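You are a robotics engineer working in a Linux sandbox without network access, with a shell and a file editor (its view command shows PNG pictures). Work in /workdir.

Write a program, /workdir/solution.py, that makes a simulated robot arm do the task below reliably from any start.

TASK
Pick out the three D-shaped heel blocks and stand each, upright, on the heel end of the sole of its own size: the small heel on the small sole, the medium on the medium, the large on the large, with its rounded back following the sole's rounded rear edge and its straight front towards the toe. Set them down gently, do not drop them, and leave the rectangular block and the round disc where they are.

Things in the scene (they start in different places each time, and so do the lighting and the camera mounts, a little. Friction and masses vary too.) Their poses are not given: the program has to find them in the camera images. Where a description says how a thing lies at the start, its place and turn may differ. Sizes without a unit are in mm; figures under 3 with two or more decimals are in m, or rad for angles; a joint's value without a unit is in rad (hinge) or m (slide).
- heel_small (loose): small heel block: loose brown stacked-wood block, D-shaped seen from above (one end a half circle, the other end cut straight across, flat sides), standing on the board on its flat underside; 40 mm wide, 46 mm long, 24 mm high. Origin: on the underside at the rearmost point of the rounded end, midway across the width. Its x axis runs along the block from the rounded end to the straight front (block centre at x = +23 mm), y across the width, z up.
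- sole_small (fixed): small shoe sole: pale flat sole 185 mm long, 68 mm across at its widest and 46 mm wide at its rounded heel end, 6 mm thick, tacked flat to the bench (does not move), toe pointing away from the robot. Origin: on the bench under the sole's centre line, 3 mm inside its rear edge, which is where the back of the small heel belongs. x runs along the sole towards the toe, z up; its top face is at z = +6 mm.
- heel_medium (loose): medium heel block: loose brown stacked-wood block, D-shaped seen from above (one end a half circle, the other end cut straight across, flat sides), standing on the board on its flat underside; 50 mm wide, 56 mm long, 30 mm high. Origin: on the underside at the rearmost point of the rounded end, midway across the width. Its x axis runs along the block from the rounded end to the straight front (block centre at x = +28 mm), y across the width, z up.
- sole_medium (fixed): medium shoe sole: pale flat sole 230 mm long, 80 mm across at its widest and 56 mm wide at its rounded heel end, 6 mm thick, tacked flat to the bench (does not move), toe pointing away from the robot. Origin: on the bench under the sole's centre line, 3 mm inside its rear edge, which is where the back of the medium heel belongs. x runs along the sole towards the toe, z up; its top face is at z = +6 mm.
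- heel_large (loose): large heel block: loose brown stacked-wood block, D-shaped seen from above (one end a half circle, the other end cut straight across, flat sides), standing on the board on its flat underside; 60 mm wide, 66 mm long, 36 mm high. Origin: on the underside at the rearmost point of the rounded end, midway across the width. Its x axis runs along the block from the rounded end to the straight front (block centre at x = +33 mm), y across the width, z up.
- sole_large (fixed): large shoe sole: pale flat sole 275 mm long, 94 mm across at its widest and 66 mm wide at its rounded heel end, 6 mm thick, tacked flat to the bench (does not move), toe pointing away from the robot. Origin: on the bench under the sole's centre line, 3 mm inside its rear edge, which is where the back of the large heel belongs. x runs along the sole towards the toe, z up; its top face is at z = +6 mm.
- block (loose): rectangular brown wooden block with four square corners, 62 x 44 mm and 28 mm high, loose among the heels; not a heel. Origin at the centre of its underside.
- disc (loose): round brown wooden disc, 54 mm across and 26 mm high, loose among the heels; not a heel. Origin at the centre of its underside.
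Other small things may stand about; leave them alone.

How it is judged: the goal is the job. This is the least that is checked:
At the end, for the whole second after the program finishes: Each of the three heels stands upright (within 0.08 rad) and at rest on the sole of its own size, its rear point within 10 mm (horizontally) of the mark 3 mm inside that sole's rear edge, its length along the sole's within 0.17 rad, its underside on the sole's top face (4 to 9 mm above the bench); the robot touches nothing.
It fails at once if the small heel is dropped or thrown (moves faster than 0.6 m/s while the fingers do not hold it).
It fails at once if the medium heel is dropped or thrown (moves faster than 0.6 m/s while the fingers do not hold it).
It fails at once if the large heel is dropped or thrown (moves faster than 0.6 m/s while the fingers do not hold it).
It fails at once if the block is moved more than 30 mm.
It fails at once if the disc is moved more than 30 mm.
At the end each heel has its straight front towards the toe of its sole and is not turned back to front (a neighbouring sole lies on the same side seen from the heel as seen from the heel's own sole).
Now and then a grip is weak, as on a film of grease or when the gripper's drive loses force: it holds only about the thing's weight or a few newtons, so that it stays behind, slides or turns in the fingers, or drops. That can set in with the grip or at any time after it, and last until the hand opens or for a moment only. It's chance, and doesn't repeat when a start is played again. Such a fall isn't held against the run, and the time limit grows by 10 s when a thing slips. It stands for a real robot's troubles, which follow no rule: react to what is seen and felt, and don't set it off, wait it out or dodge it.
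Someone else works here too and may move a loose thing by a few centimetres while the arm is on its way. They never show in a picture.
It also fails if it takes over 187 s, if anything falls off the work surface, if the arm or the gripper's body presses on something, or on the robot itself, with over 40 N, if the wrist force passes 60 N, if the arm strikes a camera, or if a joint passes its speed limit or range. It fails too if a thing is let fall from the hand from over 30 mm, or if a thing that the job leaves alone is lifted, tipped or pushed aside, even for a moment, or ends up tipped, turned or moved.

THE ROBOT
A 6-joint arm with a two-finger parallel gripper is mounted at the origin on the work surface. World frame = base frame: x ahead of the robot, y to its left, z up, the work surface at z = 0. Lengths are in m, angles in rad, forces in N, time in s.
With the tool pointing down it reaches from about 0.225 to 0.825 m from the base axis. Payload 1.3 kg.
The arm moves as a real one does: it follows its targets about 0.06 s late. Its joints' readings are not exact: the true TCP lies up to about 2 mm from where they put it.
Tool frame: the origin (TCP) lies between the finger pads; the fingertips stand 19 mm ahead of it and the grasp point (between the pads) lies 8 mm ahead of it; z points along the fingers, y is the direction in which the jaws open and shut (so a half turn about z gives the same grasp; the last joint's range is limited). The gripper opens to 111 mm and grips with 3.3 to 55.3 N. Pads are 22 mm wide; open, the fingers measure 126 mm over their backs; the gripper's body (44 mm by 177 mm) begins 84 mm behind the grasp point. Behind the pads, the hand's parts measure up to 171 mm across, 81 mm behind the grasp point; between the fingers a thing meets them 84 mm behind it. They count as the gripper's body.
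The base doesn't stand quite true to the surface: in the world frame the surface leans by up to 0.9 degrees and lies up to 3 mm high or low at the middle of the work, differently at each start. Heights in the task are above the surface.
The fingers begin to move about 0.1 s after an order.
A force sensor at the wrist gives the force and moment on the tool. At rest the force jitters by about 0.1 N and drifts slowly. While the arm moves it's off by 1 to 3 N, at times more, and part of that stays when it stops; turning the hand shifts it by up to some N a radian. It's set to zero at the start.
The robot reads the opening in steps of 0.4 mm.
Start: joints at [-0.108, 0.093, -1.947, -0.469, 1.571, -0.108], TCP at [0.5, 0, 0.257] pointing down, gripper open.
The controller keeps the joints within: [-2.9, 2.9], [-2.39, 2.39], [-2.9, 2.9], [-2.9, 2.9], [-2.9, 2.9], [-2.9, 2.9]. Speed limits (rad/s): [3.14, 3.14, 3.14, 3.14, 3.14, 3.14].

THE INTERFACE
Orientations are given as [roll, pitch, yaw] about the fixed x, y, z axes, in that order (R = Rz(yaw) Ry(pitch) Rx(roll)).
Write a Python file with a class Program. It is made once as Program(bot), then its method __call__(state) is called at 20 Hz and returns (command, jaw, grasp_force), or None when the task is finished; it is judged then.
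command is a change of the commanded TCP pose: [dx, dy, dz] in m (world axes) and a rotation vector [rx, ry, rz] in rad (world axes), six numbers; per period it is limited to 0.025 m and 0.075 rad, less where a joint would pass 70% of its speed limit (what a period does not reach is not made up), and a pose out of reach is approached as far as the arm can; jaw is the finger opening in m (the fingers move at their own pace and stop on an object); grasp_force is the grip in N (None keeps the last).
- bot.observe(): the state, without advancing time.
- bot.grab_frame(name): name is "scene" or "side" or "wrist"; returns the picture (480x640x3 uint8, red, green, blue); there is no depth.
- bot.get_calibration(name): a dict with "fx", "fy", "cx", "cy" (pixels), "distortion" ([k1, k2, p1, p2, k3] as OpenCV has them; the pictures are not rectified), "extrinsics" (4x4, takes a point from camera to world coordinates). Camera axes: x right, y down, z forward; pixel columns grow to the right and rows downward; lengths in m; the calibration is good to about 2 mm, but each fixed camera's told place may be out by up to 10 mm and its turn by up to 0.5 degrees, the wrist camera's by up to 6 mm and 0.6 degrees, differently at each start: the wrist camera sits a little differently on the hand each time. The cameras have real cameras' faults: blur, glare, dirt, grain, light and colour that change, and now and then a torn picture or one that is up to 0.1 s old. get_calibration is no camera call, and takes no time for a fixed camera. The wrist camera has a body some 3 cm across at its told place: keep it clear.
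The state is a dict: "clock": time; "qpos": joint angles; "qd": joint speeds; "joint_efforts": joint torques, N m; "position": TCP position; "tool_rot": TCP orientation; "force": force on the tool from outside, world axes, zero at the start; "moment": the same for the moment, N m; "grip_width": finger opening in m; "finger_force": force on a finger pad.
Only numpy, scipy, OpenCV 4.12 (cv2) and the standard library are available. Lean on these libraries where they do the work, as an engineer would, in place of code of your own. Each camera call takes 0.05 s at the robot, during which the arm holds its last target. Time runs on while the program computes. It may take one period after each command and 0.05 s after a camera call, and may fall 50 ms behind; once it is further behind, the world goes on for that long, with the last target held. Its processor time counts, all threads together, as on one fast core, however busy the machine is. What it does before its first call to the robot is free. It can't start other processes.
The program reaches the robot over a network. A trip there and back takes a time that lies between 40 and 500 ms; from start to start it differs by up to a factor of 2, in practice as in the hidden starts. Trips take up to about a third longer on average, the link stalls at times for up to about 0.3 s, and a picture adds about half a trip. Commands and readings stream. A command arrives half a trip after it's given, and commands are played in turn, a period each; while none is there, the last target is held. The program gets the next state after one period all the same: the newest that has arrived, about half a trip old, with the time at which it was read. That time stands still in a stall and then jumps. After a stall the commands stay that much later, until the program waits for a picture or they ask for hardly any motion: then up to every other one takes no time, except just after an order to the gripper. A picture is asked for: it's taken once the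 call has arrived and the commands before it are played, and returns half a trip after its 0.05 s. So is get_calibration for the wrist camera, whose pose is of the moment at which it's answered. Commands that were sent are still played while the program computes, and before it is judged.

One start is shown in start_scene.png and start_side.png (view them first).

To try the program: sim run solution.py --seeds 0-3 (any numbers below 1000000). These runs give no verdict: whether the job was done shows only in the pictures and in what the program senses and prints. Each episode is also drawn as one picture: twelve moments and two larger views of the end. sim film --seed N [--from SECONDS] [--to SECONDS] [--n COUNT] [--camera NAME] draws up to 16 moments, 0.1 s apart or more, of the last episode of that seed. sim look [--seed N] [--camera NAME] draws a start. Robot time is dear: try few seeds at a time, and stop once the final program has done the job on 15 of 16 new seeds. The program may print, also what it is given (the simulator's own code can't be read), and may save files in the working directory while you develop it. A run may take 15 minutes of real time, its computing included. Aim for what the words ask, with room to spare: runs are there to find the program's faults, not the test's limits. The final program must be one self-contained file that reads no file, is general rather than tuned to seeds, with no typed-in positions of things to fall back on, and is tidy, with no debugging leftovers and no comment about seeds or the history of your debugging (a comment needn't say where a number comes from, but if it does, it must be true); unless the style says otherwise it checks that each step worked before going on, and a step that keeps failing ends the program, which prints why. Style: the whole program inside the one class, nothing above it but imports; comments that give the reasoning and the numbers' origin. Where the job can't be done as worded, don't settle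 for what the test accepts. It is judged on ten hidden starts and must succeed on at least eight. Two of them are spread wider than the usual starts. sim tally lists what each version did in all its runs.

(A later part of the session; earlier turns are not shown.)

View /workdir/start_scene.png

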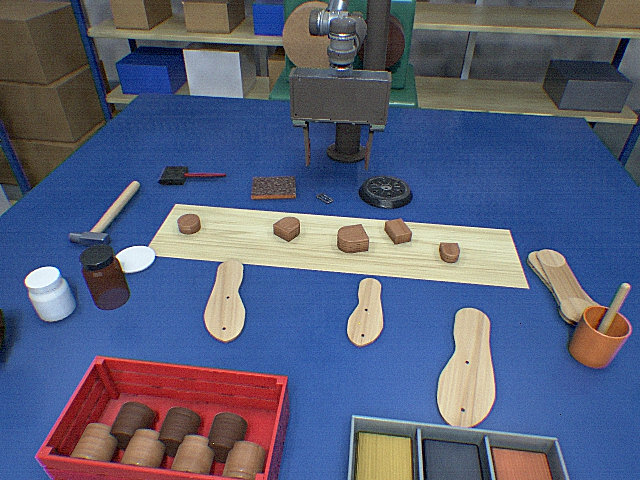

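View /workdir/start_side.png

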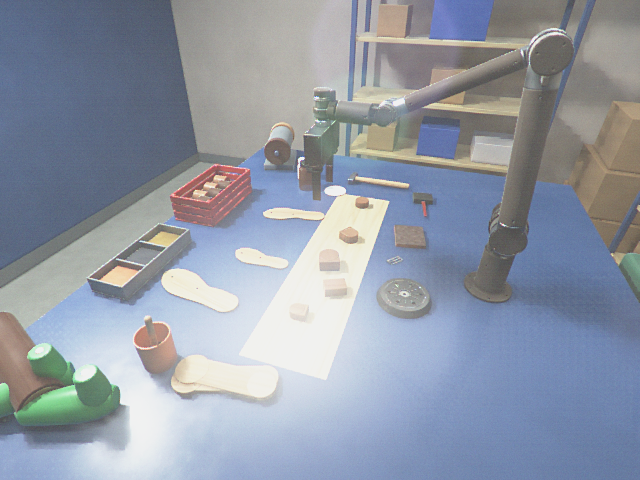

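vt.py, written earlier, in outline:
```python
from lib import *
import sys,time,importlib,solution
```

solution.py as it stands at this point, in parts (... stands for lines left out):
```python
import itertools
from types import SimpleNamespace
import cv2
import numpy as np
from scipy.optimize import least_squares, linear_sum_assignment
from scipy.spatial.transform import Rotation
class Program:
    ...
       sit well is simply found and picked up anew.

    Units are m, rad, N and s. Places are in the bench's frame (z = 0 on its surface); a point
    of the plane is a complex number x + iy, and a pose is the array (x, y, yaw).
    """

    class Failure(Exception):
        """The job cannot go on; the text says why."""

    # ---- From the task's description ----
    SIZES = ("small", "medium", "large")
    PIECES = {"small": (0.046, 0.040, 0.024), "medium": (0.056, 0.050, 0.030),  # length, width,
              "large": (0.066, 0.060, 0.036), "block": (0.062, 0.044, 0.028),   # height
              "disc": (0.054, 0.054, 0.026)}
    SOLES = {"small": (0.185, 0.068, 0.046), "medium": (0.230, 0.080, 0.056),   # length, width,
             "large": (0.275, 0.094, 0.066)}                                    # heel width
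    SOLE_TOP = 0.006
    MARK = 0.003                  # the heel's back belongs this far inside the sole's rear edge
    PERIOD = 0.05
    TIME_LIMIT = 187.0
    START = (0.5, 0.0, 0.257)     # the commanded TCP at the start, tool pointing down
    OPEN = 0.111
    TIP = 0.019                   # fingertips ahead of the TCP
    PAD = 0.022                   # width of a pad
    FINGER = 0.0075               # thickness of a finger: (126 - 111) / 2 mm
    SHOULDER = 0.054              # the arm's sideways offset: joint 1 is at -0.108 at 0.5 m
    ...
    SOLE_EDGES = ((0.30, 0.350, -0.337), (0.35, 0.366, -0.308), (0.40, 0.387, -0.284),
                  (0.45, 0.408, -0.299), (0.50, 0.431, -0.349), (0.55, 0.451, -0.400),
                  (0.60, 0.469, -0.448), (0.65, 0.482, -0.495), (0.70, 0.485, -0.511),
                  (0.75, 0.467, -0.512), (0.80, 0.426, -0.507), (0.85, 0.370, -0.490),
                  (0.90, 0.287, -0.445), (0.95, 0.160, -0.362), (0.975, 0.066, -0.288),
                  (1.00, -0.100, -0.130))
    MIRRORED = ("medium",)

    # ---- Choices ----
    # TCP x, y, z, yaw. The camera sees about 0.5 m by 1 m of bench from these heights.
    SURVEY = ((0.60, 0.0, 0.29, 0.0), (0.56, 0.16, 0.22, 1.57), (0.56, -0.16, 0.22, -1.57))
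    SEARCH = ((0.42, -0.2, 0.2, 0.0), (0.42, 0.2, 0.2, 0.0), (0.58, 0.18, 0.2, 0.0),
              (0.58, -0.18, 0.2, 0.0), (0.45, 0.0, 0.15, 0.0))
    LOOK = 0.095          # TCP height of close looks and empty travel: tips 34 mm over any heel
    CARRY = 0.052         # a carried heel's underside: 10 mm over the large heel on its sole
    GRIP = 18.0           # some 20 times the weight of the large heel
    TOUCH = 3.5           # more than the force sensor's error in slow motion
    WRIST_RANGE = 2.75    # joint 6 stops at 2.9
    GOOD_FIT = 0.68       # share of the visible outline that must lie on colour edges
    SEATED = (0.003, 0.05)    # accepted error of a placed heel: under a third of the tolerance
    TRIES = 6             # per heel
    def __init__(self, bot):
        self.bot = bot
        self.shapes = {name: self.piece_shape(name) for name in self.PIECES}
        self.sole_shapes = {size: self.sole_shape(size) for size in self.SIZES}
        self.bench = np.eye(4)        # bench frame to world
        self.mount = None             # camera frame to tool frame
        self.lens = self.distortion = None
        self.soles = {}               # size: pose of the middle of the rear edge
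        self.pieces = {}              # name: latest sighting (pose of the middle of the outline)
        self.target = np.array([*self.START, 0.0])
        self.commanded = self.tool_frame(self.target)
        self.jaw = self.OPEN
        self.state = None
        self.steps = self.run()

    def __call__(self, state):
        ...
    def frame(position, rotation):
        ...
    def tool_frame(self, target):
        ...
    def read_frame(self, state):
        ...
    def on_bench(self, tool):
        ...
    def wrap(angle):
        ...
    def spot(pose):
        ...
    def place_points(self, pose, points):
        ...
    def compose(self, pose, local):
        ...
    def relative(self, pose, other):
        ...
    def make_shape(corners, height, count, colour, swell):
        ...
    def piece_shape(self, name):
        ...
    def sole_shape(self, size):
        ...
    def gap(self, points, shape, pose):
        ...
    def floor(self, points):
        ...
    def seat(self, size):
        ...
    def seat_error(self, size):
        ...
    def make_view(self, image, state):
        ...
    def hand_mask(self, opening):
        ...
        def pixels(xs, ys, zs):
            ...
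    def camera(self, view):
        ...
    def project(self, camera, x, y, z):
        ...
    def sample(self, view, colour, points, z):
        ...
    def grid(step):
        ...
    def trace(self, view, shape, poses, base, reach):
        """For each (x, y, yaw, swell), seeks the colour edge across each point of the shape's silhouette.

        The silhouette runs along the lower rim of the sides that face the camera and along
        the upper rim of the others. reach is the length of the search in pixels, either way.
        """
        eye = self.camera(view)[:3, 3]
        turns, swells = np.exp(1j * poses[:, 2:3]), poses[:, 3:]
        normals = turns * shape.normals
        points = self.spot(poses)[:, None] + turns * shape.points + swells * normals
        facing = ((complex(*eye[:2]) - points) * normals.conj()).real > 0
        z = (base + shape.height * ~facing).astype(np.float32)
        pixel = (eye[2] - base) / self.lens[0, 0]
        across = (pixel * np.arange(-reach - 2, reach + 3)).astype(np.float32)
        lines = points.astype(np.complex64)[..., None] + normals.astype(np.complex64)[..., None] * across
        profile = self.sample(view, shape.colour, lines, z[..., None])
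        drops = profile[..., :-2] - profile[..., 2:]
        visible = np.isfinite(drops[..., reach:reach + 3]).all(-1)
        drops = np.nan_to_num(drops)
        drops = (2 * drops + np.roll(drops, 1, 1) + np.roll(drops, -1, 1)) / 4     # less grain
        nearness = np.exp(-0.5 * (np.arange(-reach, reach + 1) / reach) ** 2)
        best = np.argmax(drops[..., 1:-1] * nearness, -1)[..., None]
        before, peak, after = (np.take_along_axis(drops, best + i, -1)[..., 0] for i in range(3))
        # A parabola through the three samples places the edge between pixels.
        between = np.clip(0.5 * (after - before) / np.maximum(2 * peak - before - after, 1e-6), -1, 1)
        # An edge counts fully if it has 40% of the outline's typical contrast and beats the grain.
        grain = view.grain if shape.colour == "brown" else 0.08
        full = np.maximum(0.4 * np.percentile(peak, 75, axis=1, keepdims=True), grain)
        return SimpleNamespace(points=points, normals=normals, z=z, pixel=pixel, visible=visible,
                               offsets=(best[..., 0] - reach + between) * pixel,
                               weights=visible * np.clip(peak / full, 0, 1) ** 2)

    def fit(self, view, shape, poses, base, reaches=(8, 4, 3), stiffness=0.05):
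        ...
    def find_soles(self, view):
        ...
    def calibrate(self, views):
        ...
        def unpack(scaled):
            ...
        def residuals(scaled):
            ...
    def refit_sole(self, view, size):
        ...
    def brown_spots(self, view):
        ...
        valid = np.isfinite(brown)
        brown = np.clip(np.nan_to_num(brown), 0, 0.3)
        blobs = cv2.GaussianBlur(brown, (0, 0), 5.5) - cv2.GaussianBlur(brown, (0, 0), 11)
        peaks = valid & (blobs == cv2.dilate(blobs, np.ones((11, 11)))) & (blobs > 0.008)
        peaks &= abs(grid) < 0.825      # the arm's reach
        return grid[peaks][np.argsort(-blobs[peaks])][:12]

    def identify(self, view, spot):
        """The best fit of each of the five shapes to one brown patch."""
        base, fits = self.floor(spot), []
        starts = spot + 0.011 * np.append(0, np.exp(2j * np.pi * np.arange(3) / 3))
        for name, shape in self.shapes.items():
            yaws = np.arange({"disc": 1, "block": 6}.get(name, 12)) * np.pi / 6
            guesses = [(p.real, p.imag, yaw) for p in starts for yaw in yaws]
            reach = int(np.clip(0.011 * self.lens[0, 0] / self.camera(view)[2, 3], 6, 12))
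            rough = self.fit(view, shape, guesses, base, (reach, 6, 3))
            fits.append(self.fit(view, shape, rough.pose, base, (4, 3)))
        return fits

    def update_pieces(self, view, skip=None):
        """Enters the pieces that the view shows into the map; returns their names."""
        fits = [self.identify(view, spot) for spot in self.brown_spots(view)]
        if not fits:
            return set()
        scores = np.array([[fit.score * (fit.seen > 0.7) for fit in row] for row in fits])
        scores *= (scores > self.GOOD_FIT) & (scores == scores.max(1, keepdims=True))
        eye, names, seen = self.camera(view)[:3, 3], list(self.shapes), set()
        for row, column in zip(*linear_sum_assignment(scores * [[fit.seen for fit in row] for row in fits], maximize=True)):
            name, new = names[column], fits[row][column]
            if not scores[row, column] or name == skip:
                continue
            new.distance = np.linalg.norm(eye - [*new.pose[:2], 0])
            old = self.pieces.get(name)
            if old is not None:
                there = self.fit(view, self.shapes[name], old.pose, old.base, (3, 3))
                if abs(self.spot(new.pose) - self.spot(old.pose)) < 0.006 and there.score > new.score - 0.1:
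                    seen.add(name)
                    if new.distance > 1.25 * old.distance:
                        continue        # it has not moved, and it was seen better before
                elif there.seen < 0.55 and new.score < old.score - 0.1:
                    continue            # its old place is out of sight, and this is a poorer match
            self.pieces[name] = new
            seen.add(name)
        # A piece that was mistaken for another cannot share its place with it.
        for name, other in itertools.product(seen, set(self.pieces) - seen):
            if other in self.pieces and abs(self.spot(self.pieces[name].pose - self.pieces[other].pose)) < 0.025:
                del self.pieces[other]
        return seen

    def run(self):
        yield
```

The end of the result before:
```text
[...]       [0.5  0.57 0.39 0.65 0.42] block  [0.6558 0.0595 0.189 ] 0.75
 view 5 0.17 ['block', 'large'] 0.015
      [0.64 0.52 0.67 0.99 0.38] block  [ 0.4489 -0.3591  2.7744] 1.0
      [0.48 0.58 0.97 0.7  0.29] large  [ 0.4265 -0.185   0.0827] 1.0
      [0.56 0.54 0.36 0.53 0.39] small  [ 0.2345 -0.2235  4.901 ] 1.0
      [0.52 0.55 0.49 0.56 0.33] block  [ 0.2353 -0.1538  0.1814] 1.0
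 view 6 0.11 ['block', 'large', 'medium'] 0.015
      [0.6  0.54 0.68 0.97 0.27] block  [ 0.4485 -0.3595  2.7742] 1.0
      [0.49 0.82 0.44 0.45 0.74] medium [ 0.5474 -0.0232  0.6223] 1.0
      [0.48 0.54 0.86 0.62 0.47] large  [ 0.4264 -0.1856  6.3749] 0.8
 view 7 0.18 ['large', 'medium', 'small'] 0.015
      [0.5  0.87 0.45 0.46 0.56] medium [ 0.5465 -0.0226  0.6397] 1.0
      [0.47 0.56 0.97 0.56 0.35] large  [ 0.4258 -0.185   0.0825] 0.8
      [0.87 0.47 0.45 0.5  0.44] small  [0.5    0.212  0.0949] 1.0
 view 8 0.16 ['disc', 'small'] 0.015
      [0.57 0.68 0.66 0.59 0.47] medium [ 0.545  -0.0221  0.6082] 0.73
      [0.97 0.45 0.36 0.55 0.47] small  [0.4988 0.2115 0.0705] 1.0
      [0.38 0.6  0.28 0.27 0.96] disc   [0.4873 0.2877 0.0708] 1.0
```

```bash
cd /workdir; python3 - <<'E'
s=open('solution.py').read()
s=s.replace("""                               offsets=(best""","""                               inside=profile[..., 0], outside=profile[..., -1],
                               offsets=(best""")
s=s.replace("""            fits.append(self.fit(view, shape, rough.pose, base, (4, 3)))
""","""            fit = self.fit(view, shape, rough.pose, base, (4, 3))
            if fit.seen < 0.7 or not self.stands_out(view, shape, fit):
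                fit.score = 0.0
            fits.append(fit)
""")
s=s.replace('''    def identify(self''','''    def stands_out(self, view, shape, fit):
        """Is it browner than its surroundings on all sides? A sole's round end is not."""
        edges = self.trace(view, shape, np.append(fit.pose, shape.swell)[None], fit.base, 3)
        return np.nanmedian(edges.inside) - np.nanpercentile(edges.outside, 85) > 0.02

    def identify(self''')
s=s.replace("[[fit.score * (fit.seen > 0.7) for fit","[[fit.score for fit")
s=s.replace('''        """The job cannot go on; the text says why."""
''','''        """The job cannot go on; the text says why."""

    class Setback(Exception):
        """One try at a heel came to nothing; the text says why."""
''')
s=s.replace("        self.state = None\n","        self.held = None              # finger opening while a heel is gripped\n        self.seated = set()\n        self.placings = dict.fromkeys(self.SIZES, 0)\n        self.state = None\n")
s=s.replace("LOOK = 0.095          # TCP height of close looks and empty travel: tips 34 mm over any heel","LOOK = 0.10           # TCP height of close looks and empty travel: tips 39 mm over any heel")
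a=s.index("    def run(self):")
s=s[:a]+'''    def blank(self, view, shape, pose, base):
        """Takes a held heel out of a view, so that it is not mistaken for something else."""
        rim = self.place_points(pose, 1.15 * shape.corners)
        pixels = np.vstack([np.column_stack(self.project(self.camera(view), rim.real, rim.imag, z))
                            for z in (base, base + shape.height)])
        for colours in (view.pale, view.brown):
            cv2.fillConvexPoly(colours, cv2.convexHull(pixels.astype(np.int32)), np.nan)

    # ------------------------------------------------------------------ moving
    # These are generators: each value that they yield is the command for one period.

    def send(self, target=None):
        """One period: steps the commanded pose to the target, and minds the heel in the hand."""
        if target is not None:
            self.target = np.array(target, float)
        goal = self.tool_frame(self.target)
        turn = Rotation.from_matrix(goal[:3, :3] @ self.commanded[:3, :3].T).as_rotvec()
        command = np.append(goal[:3, 3] - self.commanded[:3, 3], turn)
        self.commanded = goal
        yield command, self.jaw, self.GRIP
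        if self.held is not None and self.state["grip_width"] < self.held - 0.006:
            raise self.Setback("it slipped from the fingers")

    def hold(self, periods):
        for _ in range(periods):
            yield from self.send()

    def settle(self, periods=4):
        """Waits until the state shows the outcome of all commands given so far."""
        yield from self.hold(periods)
        self.bot.get_calibration("wrist")     # answered only once the commands have been played
        self.state = self.bot.observe()

    def look(self):
        """A wrist picture, taken at rest since it may be 0.1 s old."""
        for _ in range(4):
            yield from self.hold(8)
            image = self.bot.grab_frame("wrist")
            self.state = self.bot.observe()
            if abs(self.state["qd"]).max() < 0.04:
                break
        return self.make_view(image, self.state)

    def base_angle(self, spot):
        """Joint 1 with the tool over a spot. Joint 6 is this angle less the tool's yaw."""
        return np.angle(spot) - np.arcsin(self.SHOULDER / abs(spot))

    def wrist_angle(self, pose):
        return self.wrap(self.base_angle(self.spot(pose)) - pose[-1])

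    def move(self, pose, z, bend=0j, speed=0.3):
        """Moves smoothly to a pose, turning the way that keeps joint 6 within its range.

        bend pushes the middle of the way aside. At most 1.2 rad/s of turn keeps each step
        within the controller's limits, so that the commanded pose is always known.
        """
        start, along = self.target, np.linspace(0, 1, 101)
        spots = self.curve(self.spot(start), self.spot(pose), bend, along)
        wrist = np.clip(self.wrist_angle(pose), -self.WRIST_RANGE, self.WRIST_RANGE)
        yaws = self.base_angle(spots) - np.interp(along, [0, 1], [self.wrist_angle(start), wrist])
        path = np.column_stack([spots.real, spots.imag, start[2] + (z - start[2]) * along, yaws])
        steps = np.diff(path, axis=0)
        times = np.append(0, np.cumsum(np.maximum(np.linalg.norm(steps[:, :3], axis=1) / speed,
                                                  abs(steps[:, 3]) / 1.2) + 1e-9))
        # The eased pace peaks at 1.5 times its mean; short moves get 0.25 s to keep them soft.
        count = int(1.5 * times[-1] / self.PERIOD) + 5
        for share in np.arange(1, count + 1) / count:
            at = times[-1] * share ** 2 * (3 - 2 * share)
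            yield from self.send([np.interp(at, times, column) for column in path.T])

    @staticmethod
    def curve(start, end, bend, along):
        return start + (end - start) * along + 4 * along * (1 - along) * bend

    def rise(self, z):
        if z > self.target[2]:
            yield from self.move(self.target[[0, 1, 3]], z, speed=0.15)

    def lower(self, z, speed, limit):
        """Goes straight down to z; returns whether a push of over limit stopped it first."""
        free = self.state["force"][2]
        while self.target[2] > z + 1e-6:
            yield from self.send(self.target - [0, 0, min(speed * self.PERIOD, self.target[2] - z), 0])
            if self.state["force"][2] - free > limit:
                break
        else:
            yield from self.settle(2)
            if self.state["force"][2] - free <= limit:
                return False
        # The target has run on for a network trip; take it back to where the touch was felt.
        felt = self.on_bench(self.read_frame(self.state))[2]
        print("DBG touch", round(felt * 1000, 1), round(self.target[2] * 1000, 1), np.round(self.state["force"][2] - free, 1))
        yield from self.send(self.target + [0, 0, np.clip(felt - self.target[2], 0, 0.02), 0])
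        return True

    def set_jaw(self, opening):
        """Orders an opening and waits until the fingers have come to rest."""
        self.jaw = opening
        yield from self.settle(8)
        for _ in range(12):
            before = self.state
            yield from self.hold(3)
            if (self.state["clock"] > before["clock"] + 0.04
                    and abs(self.state["grip_width"] - before["grip_width"]) < 0.0005):
                return

    # ------------------------------------------------------------------ planning

    def fingers(self, tool, inner, outer):
        """Points of the ground that the fingers sweep between two openings."""
        ys = np.linspace(inner / 2, outer / 2 + self.FINGER, 3)
        xs = self.PAD * np.array([-0.5, 0, 0.5])
        return self.place_points(tool, (xs[:, None] + 1j * np.append(ys, -ys)).ravel())

    def room(self, size, points):
        """Least distance from the points to a piece other than the given heel."""
        return min((self.gap(points, self.shapes[name], piece.pose)
                    for name, piece in self.pieces.items() if name != size), default=1.0)

    def room_to_place(self, size, pose, grip):
        fingers = self.fingers(self.compose(pose, grip.tool), grip.width, grip.width + 2 * grip.play)
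        return self.room(size, np.append(fingers, self.place_points(pose, self.shapes[size].points[::2])))

    def plan_grip(self, size):
        """The best grip that the wrist can reach and the neighbours allow, at both ends.

        Across the flat sides with the camera towards the toe is best: the pads square the heel
        up and the sole is in view when placing. Front to back serves where that is blocked.
        """
        length, width, _ = self.PIECES[size]
        pose, seat, grips = self.pieces[size].pose, self.seat(size), []
        # Tool on heel (x, y, yaw), span, drawback. 5 mm ahead of the middle the pads are mostly
        # on the flats and still cover the centre of mass, which lies 2 to 3 mm ahead of it.
        ways = (((0.005, 0, 0), width, 0), ((0.012, 0, 0), width, 1), ((0.005, 0, np.pi), width, 3),
                ((0, 0, np.pi / 2), length, 2), ((0, 0, -np.pi / 2), length, 2))
        for (tool, span, drawback), play in itertools.product(ways, (0.010, 0.007, 0.004)):
            grip = SimpleNamespace(tool=np.array(tool), width=span, play=play)
            wrists = np.array([self.wrist_angle(self.compose(end, tool)) for end in (pose, seat)])
            fingers = self.fingers(self.compose(pose, tool), span, span + 2 * play)
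            room = min(self.room(size, fingers), self.room_to_place(size, seat, grip))
            # The spare 0.08 rad is for corrections made after the choice.
            if room > 0.002 and abs(wrists).max() < self.WRIST_RANGE - 0.08:
                grip.cost = (drawback + 500 * (0.010 - play) + 1000 * max(0.010 - room, 0)
                             + 0.2 * np.ptp(wrists))
                grips.append(grip)
        return min(grips, key=lambda grip: grip.cost, default=None)

    def plan_bend(self, size, end):
        """Bends the way round the other pieces, so that a heel that slips falls on none."""
        start, along = self.spot(self.target), np.linspace(0, 1, 40)
        others = np.array([self.spot(piece.pose) for name, piece in self.pieces.items() if name != size])

        def cost(bend):
            spots = self.curve(start, end, bend, along)
            # Two pieces touch at up to 0.08 between their middles; a falling one needs more.
            nearness = np.maximum(0.10 - abs(spots[:, None] - others), 0).sum(1) / 0.05
            # The way stays among the things of the job, away from the clutter around them.
            astray = (np.maximum(abs(spots.real - 0.53) - 0.19, 0)
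                      + np.maximum(abs(spots.imag) - max(abs(start.imag), abs(end.imag), 0.25), 0))
            return (abs(np.diff(spots)) * (1 + 8 * nearness[1:] ** 2 + 200 * astray[1:])).sum()

        shifts = np.arange(-4, 5) * 0.035
        return min((shifts[:, None] + 1j * shifts).ravel(), key=cost)

    # ------------------------------------------------------------------ the job

    def survey(self):
        """Finds the soles, calibrates on them and maps the loose pieces."""
        yield from self.hold(10)
        told = self.bot.get_calibration("wrist")
        self.mount = np.linalg.inv(self.read_frame(self.bot.observe())) @ told["extrinsics"]
        self.lens = np.array([[told["fx"], 0, told["cx"]], [0, told["fy"], told["cy"]], [0, 0, 1]])
        self.distortion = np.asarray(told["distortion"], float)
        views = [(yield from self.look())]
        for x, y, z, yaw in self.SURVEY:
            yield from self.move(np.array([x, y, yaw]), z, speed=0.4)
            views.append((yield from self.look()))
        for view in views[1:] + views[:1]:
            if len(self.soles) < 3:
                self.find_soles(view)
        if len(self.soles) < 3:
            raise self.Failure(f"sole not found: {', '.join(set(self.SIZES) - set(self.soles))}")
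        self.calibrate(views)
        self.target = self.on_bench(self.commanded)
        for view in views:
            self.update_pieces(view)

    def search(self):
        """Looks the bench over until all five pieces are on the map."""
        here = self.spot(self.target)
        for x, y, z, yaw in sorted(self.SEARCH, key=lambda stop: abs(complex(*stop[:2]) - here)):
            if len(self.pieces) == len(self.PIECES):
                return
            yield from self.rise(0.15)
            yield from self.move(np.array([x, y, yaw]), z)
            self.update_pieces((yield from self.look()))
        missing = set(self.PIECES) - set(self.pieces)
        if missing & set(self.SIZES):
            raise self.Failure(f"not found standing on the bench: {', '.join(missing)}")

    def inspect(self, size, tool, z):
        """Looks at a heel and its neighbours from above; returns the view."""
        self.jaw = self.OPEN
        yield from self.move(tool, z)
        for _ in range(2):      # the first picture may be a spoilt one
            view = yield from self.look()
            if size in self.update_pieces(view):
                print("DBG inspect", size, round(self.state["clock"], 1), self.pieces[size].pose.round(4), round(self.pieces[size].score, 2))
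                return view
        self.pieces.pop(size, None)
        raise self.Setback("it is not where it was last seen")

    def pick(self, size, grip):
        """Grips a heel; returns the grip, with the heel's place under the tool added."""
        # From 25 mm behind the grip, the fingers hide neither the heel nor its neighbours.
        tool = self.compose(self.pieces[size].pose, grip.tool)
        yield from self.inspect(size, self.compose(tool, (-0.025, 0, 0)), self.LOOK)
        heel, grip = self.pieces[size], self.plan_grip(size)
        if grip is None:
            raise self.Setback("there is no room for the fingers")
        # A last look with the tips just over the tallest thing, in case it has been moved.
        tool = self.compose(heel.pose, grip.tool)
        self.jaw = grip.width + 2 * grip.play
        yield from self.move(tool, self.LOOK)
        yield from self.move(tool, self.CARRY + self.TIP, speed=0.15)
        view = yield from self.look()
        close = self.fit(view, self.shapes[size], heel.pose, heel.base, (6, 4, 3), stiffness=0.5)
        shift = self.relative(heel.pose, close.pose)
        print("DBG close", size, grip.tool.round(3), grip.play, (shift * 1000).round(1), round(close.score, 2), round(close.seen, 2))
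        if close.score < self.GOOD_FIT - 0.1 or np.hypot(*shift[:2]) > 0.005 or abs(shift[2]) > 0.15:
            raise self.Setback("it has moved since the last look")
        heel.pose = close.pose
        tool = self.compose(heel.pose, grip.tool)
        yield from self.move(tool, self.target[2])
        # The tips stay 9 mm or more over the ground, whose height is known to about 5 mm.
        ground = max(heel.base, self.floor(self.fingers(tool, grip.width, self.jaw)) - 0.002)
        depth = ground + self.TIP + 0.003 + self.PIECES[size][2] / 4
        if (yield from self.lower(depth, 0.02, 2 * self.TOUCH)):
            raise self.Setback("the fingers met something on the way down")
        yield from self.set_jaw(0.0)
        width, force = self.state["grip_width"], self.state["finger_force"]
        print("DBG grip", size, round(self.state["clock"], 1), round(width * 1000, 1), round(force, 1))
        if abs(width - grip.width) > 0.003 or force < self.GRIP / 2:
            yield from self.set_jaw(max(width, grip.width) + 2 * grip.play)
            raise self.Setback(f"the grip is poor ({width * 1000:.0f} mm, {force:.0f} N)")
        self.held = width
        now = self.on_bench(self.read_frame(self.state))
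        grip.hang = now[2] - heel.base
        # The pads have centred and squared the heel; along them it is where it was seen.
        grip.heel = self.relative(grip.tool, np.zeros(3))
        grip.heel[0] = self.relative(now[[0, 1, 3]], heel.pose)[0]
        return grip

    def carry(self, size, grip, pose):
        """Brings the held heel over a pose and looks; returns whether it still sits as gripped."""
        tool = self.compose(pose, self.relative(grip.heel, np.zeros(3)))
        yield from self.rise(self.CARRY + grip.hang)
        yield from self.move(tool, self.target[2], self.plan_bend(size, self.spot(tool)), speed=0.25)
        view = yield from self.look()
        now, shape = self.on_bench(view.tool), self.shapes[size]
        expected, base = self.compose(now[[0, 1, 3]], grip.heel), now[2] - grip.hang
        heel = self.fit(view, shape, expected, base, (8, 4, 3), stiffness=0.5)
        shift = self.relative(expected, heel.pose)
        firm = heel.score > self.GOOD_FIT - 0.1 and np.hypot(*shift[:2]) < 0.005 and abs(shift[2]) < 0.08
        print("DBG inhand", size, (shift * 1000).round(1), round(heel.score, 2), round(heel.seen, 2), round(self.state["finger_force"], 1))
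        if firm:
            grip.heel = self.relative(now[[0, 1, 3]], heel.pose)
        self.blank(view, shape, heel.pose, base)
        self.refit_sole(view, size)
        self.update_pieces(view, skip=size)
        return firm

    def place(self, size, grip):
        """Sets the held heel down on its seat, or back in its place if the seat is taken."""
        origin = self.pieces[size]
        firm = yield from self.carry(size, grip, self.seat(size))
        pose, base = self.seat(size), self.SOLE_TOP
        if self.room_to_place(size, pose, grip) < 0:
            pose, base = origin.pose, origin.base
            firm = yield from self.carry(size, grip, pose)
        yield from self.move(self.compose(pose, self.relative(grip.heel, np.zeros(3))), self.target[2])
        # The state is a network trip old, so the last stretch is crept: 4 mm, or as much as the
        # heel can have sunk in the fingers. If no touch is felt, it is sliding in a weak grip.
        touchdown = base + grip.hang
        if not (yield from self.lower(touchdown + (0.004 if firm else 0.022), 0.02, 2 * self.TOUCH)):
            yield from self.lower(touchdown - 0.004, 0.004 if firm else 0.006, self.TOUCH)
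        yield from self.settle()
        now = self.on_bench(self.read_frame(self.state))
        print("DBG down", size, round(self.state["clock"], 1), "expected", round(touchdown * 1000, 1), "off", ((now - self.target) * 1000).round(1), self.state["force"].round(1))
        self.held = None
        yield from self.set_jaw(grip.width + 2 * grip.play)
        if self.state["grip_width"] < grip.width + grip.play:
            raise self.Failure("the fingers do not open")
        origin.pose, origin.base, origin.distance = pose, base, np.inf
        self.placings[size] += 1
        yield from self.rise(self.LOOK)

    def verify(self, size):
        """Measures a heel against its sole in one picture, and notes whether it sits well."""
        view = yield from self.inspect(size, self.compose(self.seat(size), (-0.01, 0, 0)), 0.125)
        self.refit_sole(view, size)
        error = self.seat_error(size)
        # After two placings, or with no time for another (25 s), twice the error will do.
        lenient = self.placings[size] >= 2 or self.state["clock"] > self.TIME_LIMIT - 25 * (4 - len(self.seated))
        print(f"{size} heel: {error[0] * 1000:.1f} mm and {error[1]:.3f} rad from its mark")
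        if (error < np.multiply(self.SEATED, 2 if lenient else 1)).all():
            self.seated.add(size)

    def recover(self, size):
        """Frees the hand after a setback, and looks for the heel if it was lost."""
        if self.held is None:
            yield from self.rise(self.LOOK)
            return
        self.held = None
        lost_at = self.on_bench(self.read_frame(self.state))[[0, 1, 3]]
        self.pieces.pop(size, None)
        yield from self.set_jaw(0.0)
        if self.state["grip_width"] > 0.012:      # still caught by a corner: do not drop it
            yield from self.lower(self.TIP + 0.01, 0.008, self.TOUCH)
            yield from self.set_jaw(self.state["grip_width"] + 0.02)
        yield from self.rise(self.LOOK)
        self.jaw = self.OPEN
        yield from self.move(self.compose(lost_at, (-0.03, 0, 0)), 0.16)
        self.update_pieces((yield from self.look()))

    def review(self):
        """A last look at all three from above: one may have been moved since it was placed."""
        seats = np.array([self.seat(size) for size in self.SIZES])
        middle = (seats.min(0) + seats.max(0)) / 2
        yield from self.move(np.array([middle[0] - 0.05, middle[1], 0.0]), 0.22)
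        seen = self.update_pieces((yield from self.look()))
        for size in self.SIZES:
            # From this far the fit is only good for larger errors; a close look decides.
            if size not in seen or (self.seat_error(size) > np.multiply(self.SEATED, 2.5)).any():
                self.seated.discard(size)
                try:
                    yield from self.verify(size)
                except self.Setback as setback:
                    print(f"{size} heel: {setback}")

    def run(self):
        yield from self.survey()
        tries = dict.fromkeys(self.SIZES, 0)
        while len(self.seated) < 3:
            yield from self.search()
            grips = {size: self.plan_grip(size) for size in self.SIZES if size not in self.seated}
            possible = [size for size, grip in grips.items() if grip is not None]
            if not possible:
                raise self.Failure(f"no room to grip or to place: {', '.join(grips)}")
            # The easiest first: taking it away may make room round the others.
            size = min(possible, key=lambda size: grips[size].cost + 2 * abs(self.spot(self.pieces[size].pose) - self.spot(self.target)))
            tries[size] += 1
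            if tries[size] > self.TRIES:
                raise self.Failure(f"the {size} heel is not seated after {self.TRIES} tries")
            if self.state["clock"] > self.TIME_LIMIT - 10:
                raise self.Failure("no time is left for another try")
            try:
                grip = yield from self.pick(size, grips[size])
                yield from self.place(size, grip)
                yield from self.verify(size)
            except self.Setback as setback:
                print(f"{size} heel at {self.state['clock']:.0f} s: {setback}")
                yield from self.recover(size)
            if len(self.seated) == 3 and self.state["clock"] < self.TIME_LIMIT - 12:
                yield from self.review()
        print(f"All three heels are seated after {self.state['clock']:.0f} s.")
'''
open('solution.py','w').write(s)
E
cat > mkdev.sh <<'E'
#!/bin/bash
# development copy that also saves every wrist view
python3 - <<'P'
s=open('/workdir/solution.py').read()
s=s.replace("        return self.make_view(image, self.state)","""        import pickle,os
        if not hasattr(self,'tag'): self.tag=len(os.listdir('runs')); os.mkdir('runs/%d'%self.tag); print('TAG',self.tag)
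        pickle.dump((image,self.state,self.mount,self.bench,self.lens,self.soles,self.pieces,self.held),open('runs/%d/%06.1f.pkl'%(self.tag,self.state['clock']),'wb'))
        return self.make_view(image, self.state)""")
open('/workdir/dev.py','w').write(s)
P
E
chmod +x mkdev.sh; mkdir -p runs; ./mkdev.sh; OMP_NUM_THREADS=1 python3 vt.py 3 4 | grep -E "view|0\.[67][0-9]?\] |^      " | awk 'NR<45'; sim run dev.py --seeds 0
```

```text
 view 0 0.2 ['block', 'disc', 'large', 'medium', 'small'] 0.02
      [0.65 0.58 0.53 0.9  0.39] block  [0.4269 0.3135 0.1866] 1.0
      [0.69 0.67 0.   0.4  0.95] disc   [ 0.439  -0.0032 -0.1223] 1.0
      [0.38 0.91 0.42 0.52 0.75] medium [0.4922 0.2099 3.1262] 1.0
      [0.93 0.49 0.   0.48 0.53] small  [ 0.3951 -0.2422  3.5823] 1.0
      [0.   0.   0.84 0.   0.  ] large  [ 0.4351 -0.4027  0.4361] 1.0
 view 1 0.13 [] 0.023
 view 2 0.13 ['block', 'medium'] 0.022
      [0.   0.62 0.66 0.93 0.41] block  [0.4292 0.3151 0.2252] 1.0
      [0.   0.9  0.48 0.56 0.8 ] medium [0.4937 0.2116 3.1109] 1.0
 view 3 0.21 ['block', 'disc', 'medium', 'small'] 0.02
      [0.61 0.52 0.   0.46 0.96] disc   [ 0.4402 -0.0007  0.1014] 1.0
      [0.83 0.   0.   0.55 0.52] small  [ 0.3977 -0.2381  3.546 ] 1.0
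      [0.   0.51 0.65 0.92 0.  ] block  [0.4272 0.3148 0.1948] 1.0
      [0.   0.94 0.55 0.51 0.53] medium [0.4924 0.2105 3.1216] 1.0
 view 4 0.18 ['disc', 'large', 'small'] 0.02
      [0.67 0.61 0.   0.42 0.94] disc   [ 0.4382 -0.0027  0.0954] 1.0
      [0.  0.  0.9 0.  0. ] large  [ 0.4346 -0.4058  0.4281] 1.0
      [0.93 0.42 0.   0.55 0.44] small  [ 0.3931 -0.2438  3.5819] 1.0
 view 5 0.12 ['large', 'small'] 0.029
      [0.   0.   0.94 0.   0.  ] large  [ 0.4326 -0.4052  0.4603] 0.86
      [0.94 0.35 0.   0.45 0.41] small  [ 0.3916 -0.2423  3.5456] 1.0
 view 6 0.11 ['large'] 0.02
      [0.   0.   0.92 0.   0.  ] large  [ 0.4306 -0.4051  0.4081] 1.0
 view 7 0.12 ['disc', 'medium'] 0.019
      [0.57 0.57 0.   0.36 0.91] disc   [ 0.4387 -0.0045 -0.0154] 1.0
      [0.   0.89 0.41 0.35 0.  ] medium [0.4921 0.2088 3.1347] 1.0
 view 8 0.12 ['block', 'medium'] 0.018
      [0.   0.   0.56 0.94 0.  ] block  [0.4315 0.3108 0.2151] 1.0
      [0.   0.95 0.45 0.   0.47] medium [0.4953 0.2078 3.1436] 1.0
 view 0 0.21 ['block', 'disc', 'large', 'medium', 'small'] 0.015
      [0.   0.59 0.55 0.88 0.32] block  [ 0.4479 -0.3575  2.7723] 1.0
      [0.   0.97 0.51 0.49 0.63] medium [ 0.5465 -0.0228  0.6321] 1.0
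      [0.   0.   0.97 0.   0.  ] large  [ 0.4264 -0.1843  0.0842] 0.95
      [0.67 0.55 0.   0.47 0.97] disc   [0.4882 0.2865 0.0649] 1.0
      [0.9  0.51 0.   0.   0.54] small  [0.4995 0.212  0.0573] 1.0
 view 1 0.05 ['disc', 'medium'] 0.015
      [0.5  0.94 0.43 0.37 0.76] medium [ 0.5465 -0.0226  0.6691] 1.0
      [0.8  0.   0.   0.   0.97] disc   [ 0.4893  0.2861 -0.0439] 0.75
 view 2 0.13 ['disc', 'small'] 0.015
      [0.52 0.68 0.   0.35 0.99] disc   [0.487  0.2877 0.0196] 1.0
      [0.94 0.43 0.   0.53 0.56] small  [0.4981 0.2118 0.0571] 1.0
 view 3 0.16 ['disc', 'large', 'medium', 'small'] 0.015
      [0.53 0.76 0.49 0.   0.58] medium [ 0.5447 -0.0221  0.609 ] 1.0
seed 0: ran (116.87 s, 2.83 s of it while the program computed)
  peaks (forces smoothed over 0.04 s; joint_speed as a share of its limit): {'wrist_N': 8.44, 'joint_speed': 0.42}
  printed:
    TAG 0
    DBG found small 1.0 1.0
    DBG found large 0.94 1.0
    DBG found medium 0.78 1.0
    DBG calib [-3.  -4.2 -2.2 -0.9  9.5 -8.1 -0.2  7.4  1.2  1.3] 1.012 0.64 920
    DBG inspect large 18.1 [ 0.5928 -0.1873  1.3083] 0.99
    DBG close large [0.005 0.    0.   ] 0.01 [-2.8 -0.1  2.3] 0.98 1.0
    DBG grip large 23.8 59.8 18.0
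    DBG inhand large [ 2.7 -1.2 -1.3] 0.95 0.32 18.0
    DBG sole large [ 0.1 -0.7 -2.7] 0.98 0.81
    DBG touch 37.6 33.8 4.0
    DBG down large 33.5 expected 37.2 off [ 1.7  0.9 -0.2  3.7] [0.7 0.4 6.5]
    DBG inspect large 36.6 [ 0.6617  0.1679 -0.1936] 0.81
    DBG sole large [-0.4  0.  -2. ] 0.99 0.88
    large heel: 1.9 mm and 0.000 rad from its mark
    DBG inspect small 40.9 [ 0.5098 -0.0495  3.7066] 0.96
    DBG close small [0.005 0.    0.   ] 0.01 [-1.7 -1.6 -9.3] 0.99 1.0
    DBG grip small 46.9 40.1 1.4
    small heel at 48 s: the grip is poor (40 mm, 1 N)
    DBG inspect small 50.1 [ 0.5084 -0.0469  3.7173] 0.93
    DBG close small [0.005 0.    0.   ] 0.01 [ -0.1   0.3 -10.9] 0.99 1.0
    DBG grip small 55.9 39.8 18.0
    DBG inhand small [ 0.3 -1.1  4.7] 0.99 0.39 18.0
    DBG sole small [  1.3  -0.6 -10.8] 0.99 1.0
    DBG touch 34.0 30.4 9.1
    DBG down small 66.9 expected 34.4 off [ 1.8 -0.7  0.  -0.3] [ 0.9 -0.   7. ]
    DBG inspect small 70.1 [ 0.6052 -0.2899 -0.192 ] 0.92
    DBG sole small [-0.6  0.9  0.2] 0.99 1.0
    small heel: 2.4 mm and 0.001 rad from its mark
    DBG inspect medium 74.7 [0.46   0.3582 3.2774] 0.96
    DBG close medium [ 0.     0.    -1.571] 0.01 [-0.4  1.2  3.7] 0.94 1.0
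    DBG grip medium 80.6 56.0 5.9
    medium heel at 82 s: the grip is poor (56 mm, 6 N)
    DBG inspect medium 83.8 [0.4621 0.3585 3.2981] 0.96
    DBG close medium [ 0.     0.    -1.571] 0.01 [ 0.9 -1.2  4.7] 0.94 1.0
    DBG grip medium 89.5 56.0 18.0
    DBG inhand medium [-1.2  0.1  7.1] 0.96 0.36 18.0
    DBG sole medium [0.  0.2 3.2] 0.95 0.91
    DBG touch 35.7 32.5 3.5
    DBG down medium 100.9 expected 35.9 off [ 2.   0.5 -0.   6.7] [ 1.8 -1.7  7.2]
    DBG inspect medium 105.9 [0.5548 0.0497 0.1096] 0.93
    DBG sole medium [-0.  -1.8 -0.4] 0.98 1.0
    medium heel: 1.9 mm and 0.019 rad from its mark
    DBG inspect small 111.7 [ 0.6053 -0.2903 -0.1806] 0.91
    DBG sole small [ 0.6 -0.3 -1.4] 0.99 1.0
    small heel: 2.2 mm and 0.012 rad from its mark
    DBG inspect large 115.3 [ 0.6621  0.1676 -0.1711] 0.83
    DBG sole large [ 1.  -0.1 -1.5] 0.99 0.86
    large heel: 0.8 mm and 0.024 rad from its mark
    All three heels are seated after 115 s.
seed 0 drawn, picture: /workdir/pics/film_7_0.png
1 run
```

View /workdir/pics/film_7_0.png

```bash
cd /workdir; cat > show.py <<'E'
from vt import *
import glob
def get(f):
    im,st,M,B,K,soles,pieces,held=pickle.load(open(f,'rb'))
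    P=solution.Program(None); P.mount,P.bench,P.lens,P.soles,P.pieces=M,B,K,soles,pieces; P.distortion=np.zeros(5)
    return P,im,st,P.make_view(im,st)
if __name__=='__main__':
  fs=sorted(glob.glob(f'runs/{sys.argv[1]}/*.pkl')); a,b=map(float,sys.argv[2:4]); out=[]
  for f in fs:
    P,im,st,v=get(f)
    if not a<=st['clock']<=b: continue
    o=np.ascontiguousarray(draw(P,v,im)); cv2.putText(o,'%.1f'%st['clock'],(5,20),0,.7,(0,255,255),2); out.append(o)
  cv2.imwrite('m.png',grid(out[:15],3))
E
python3 show.py 0 36 120
```

View /workdir/m.png

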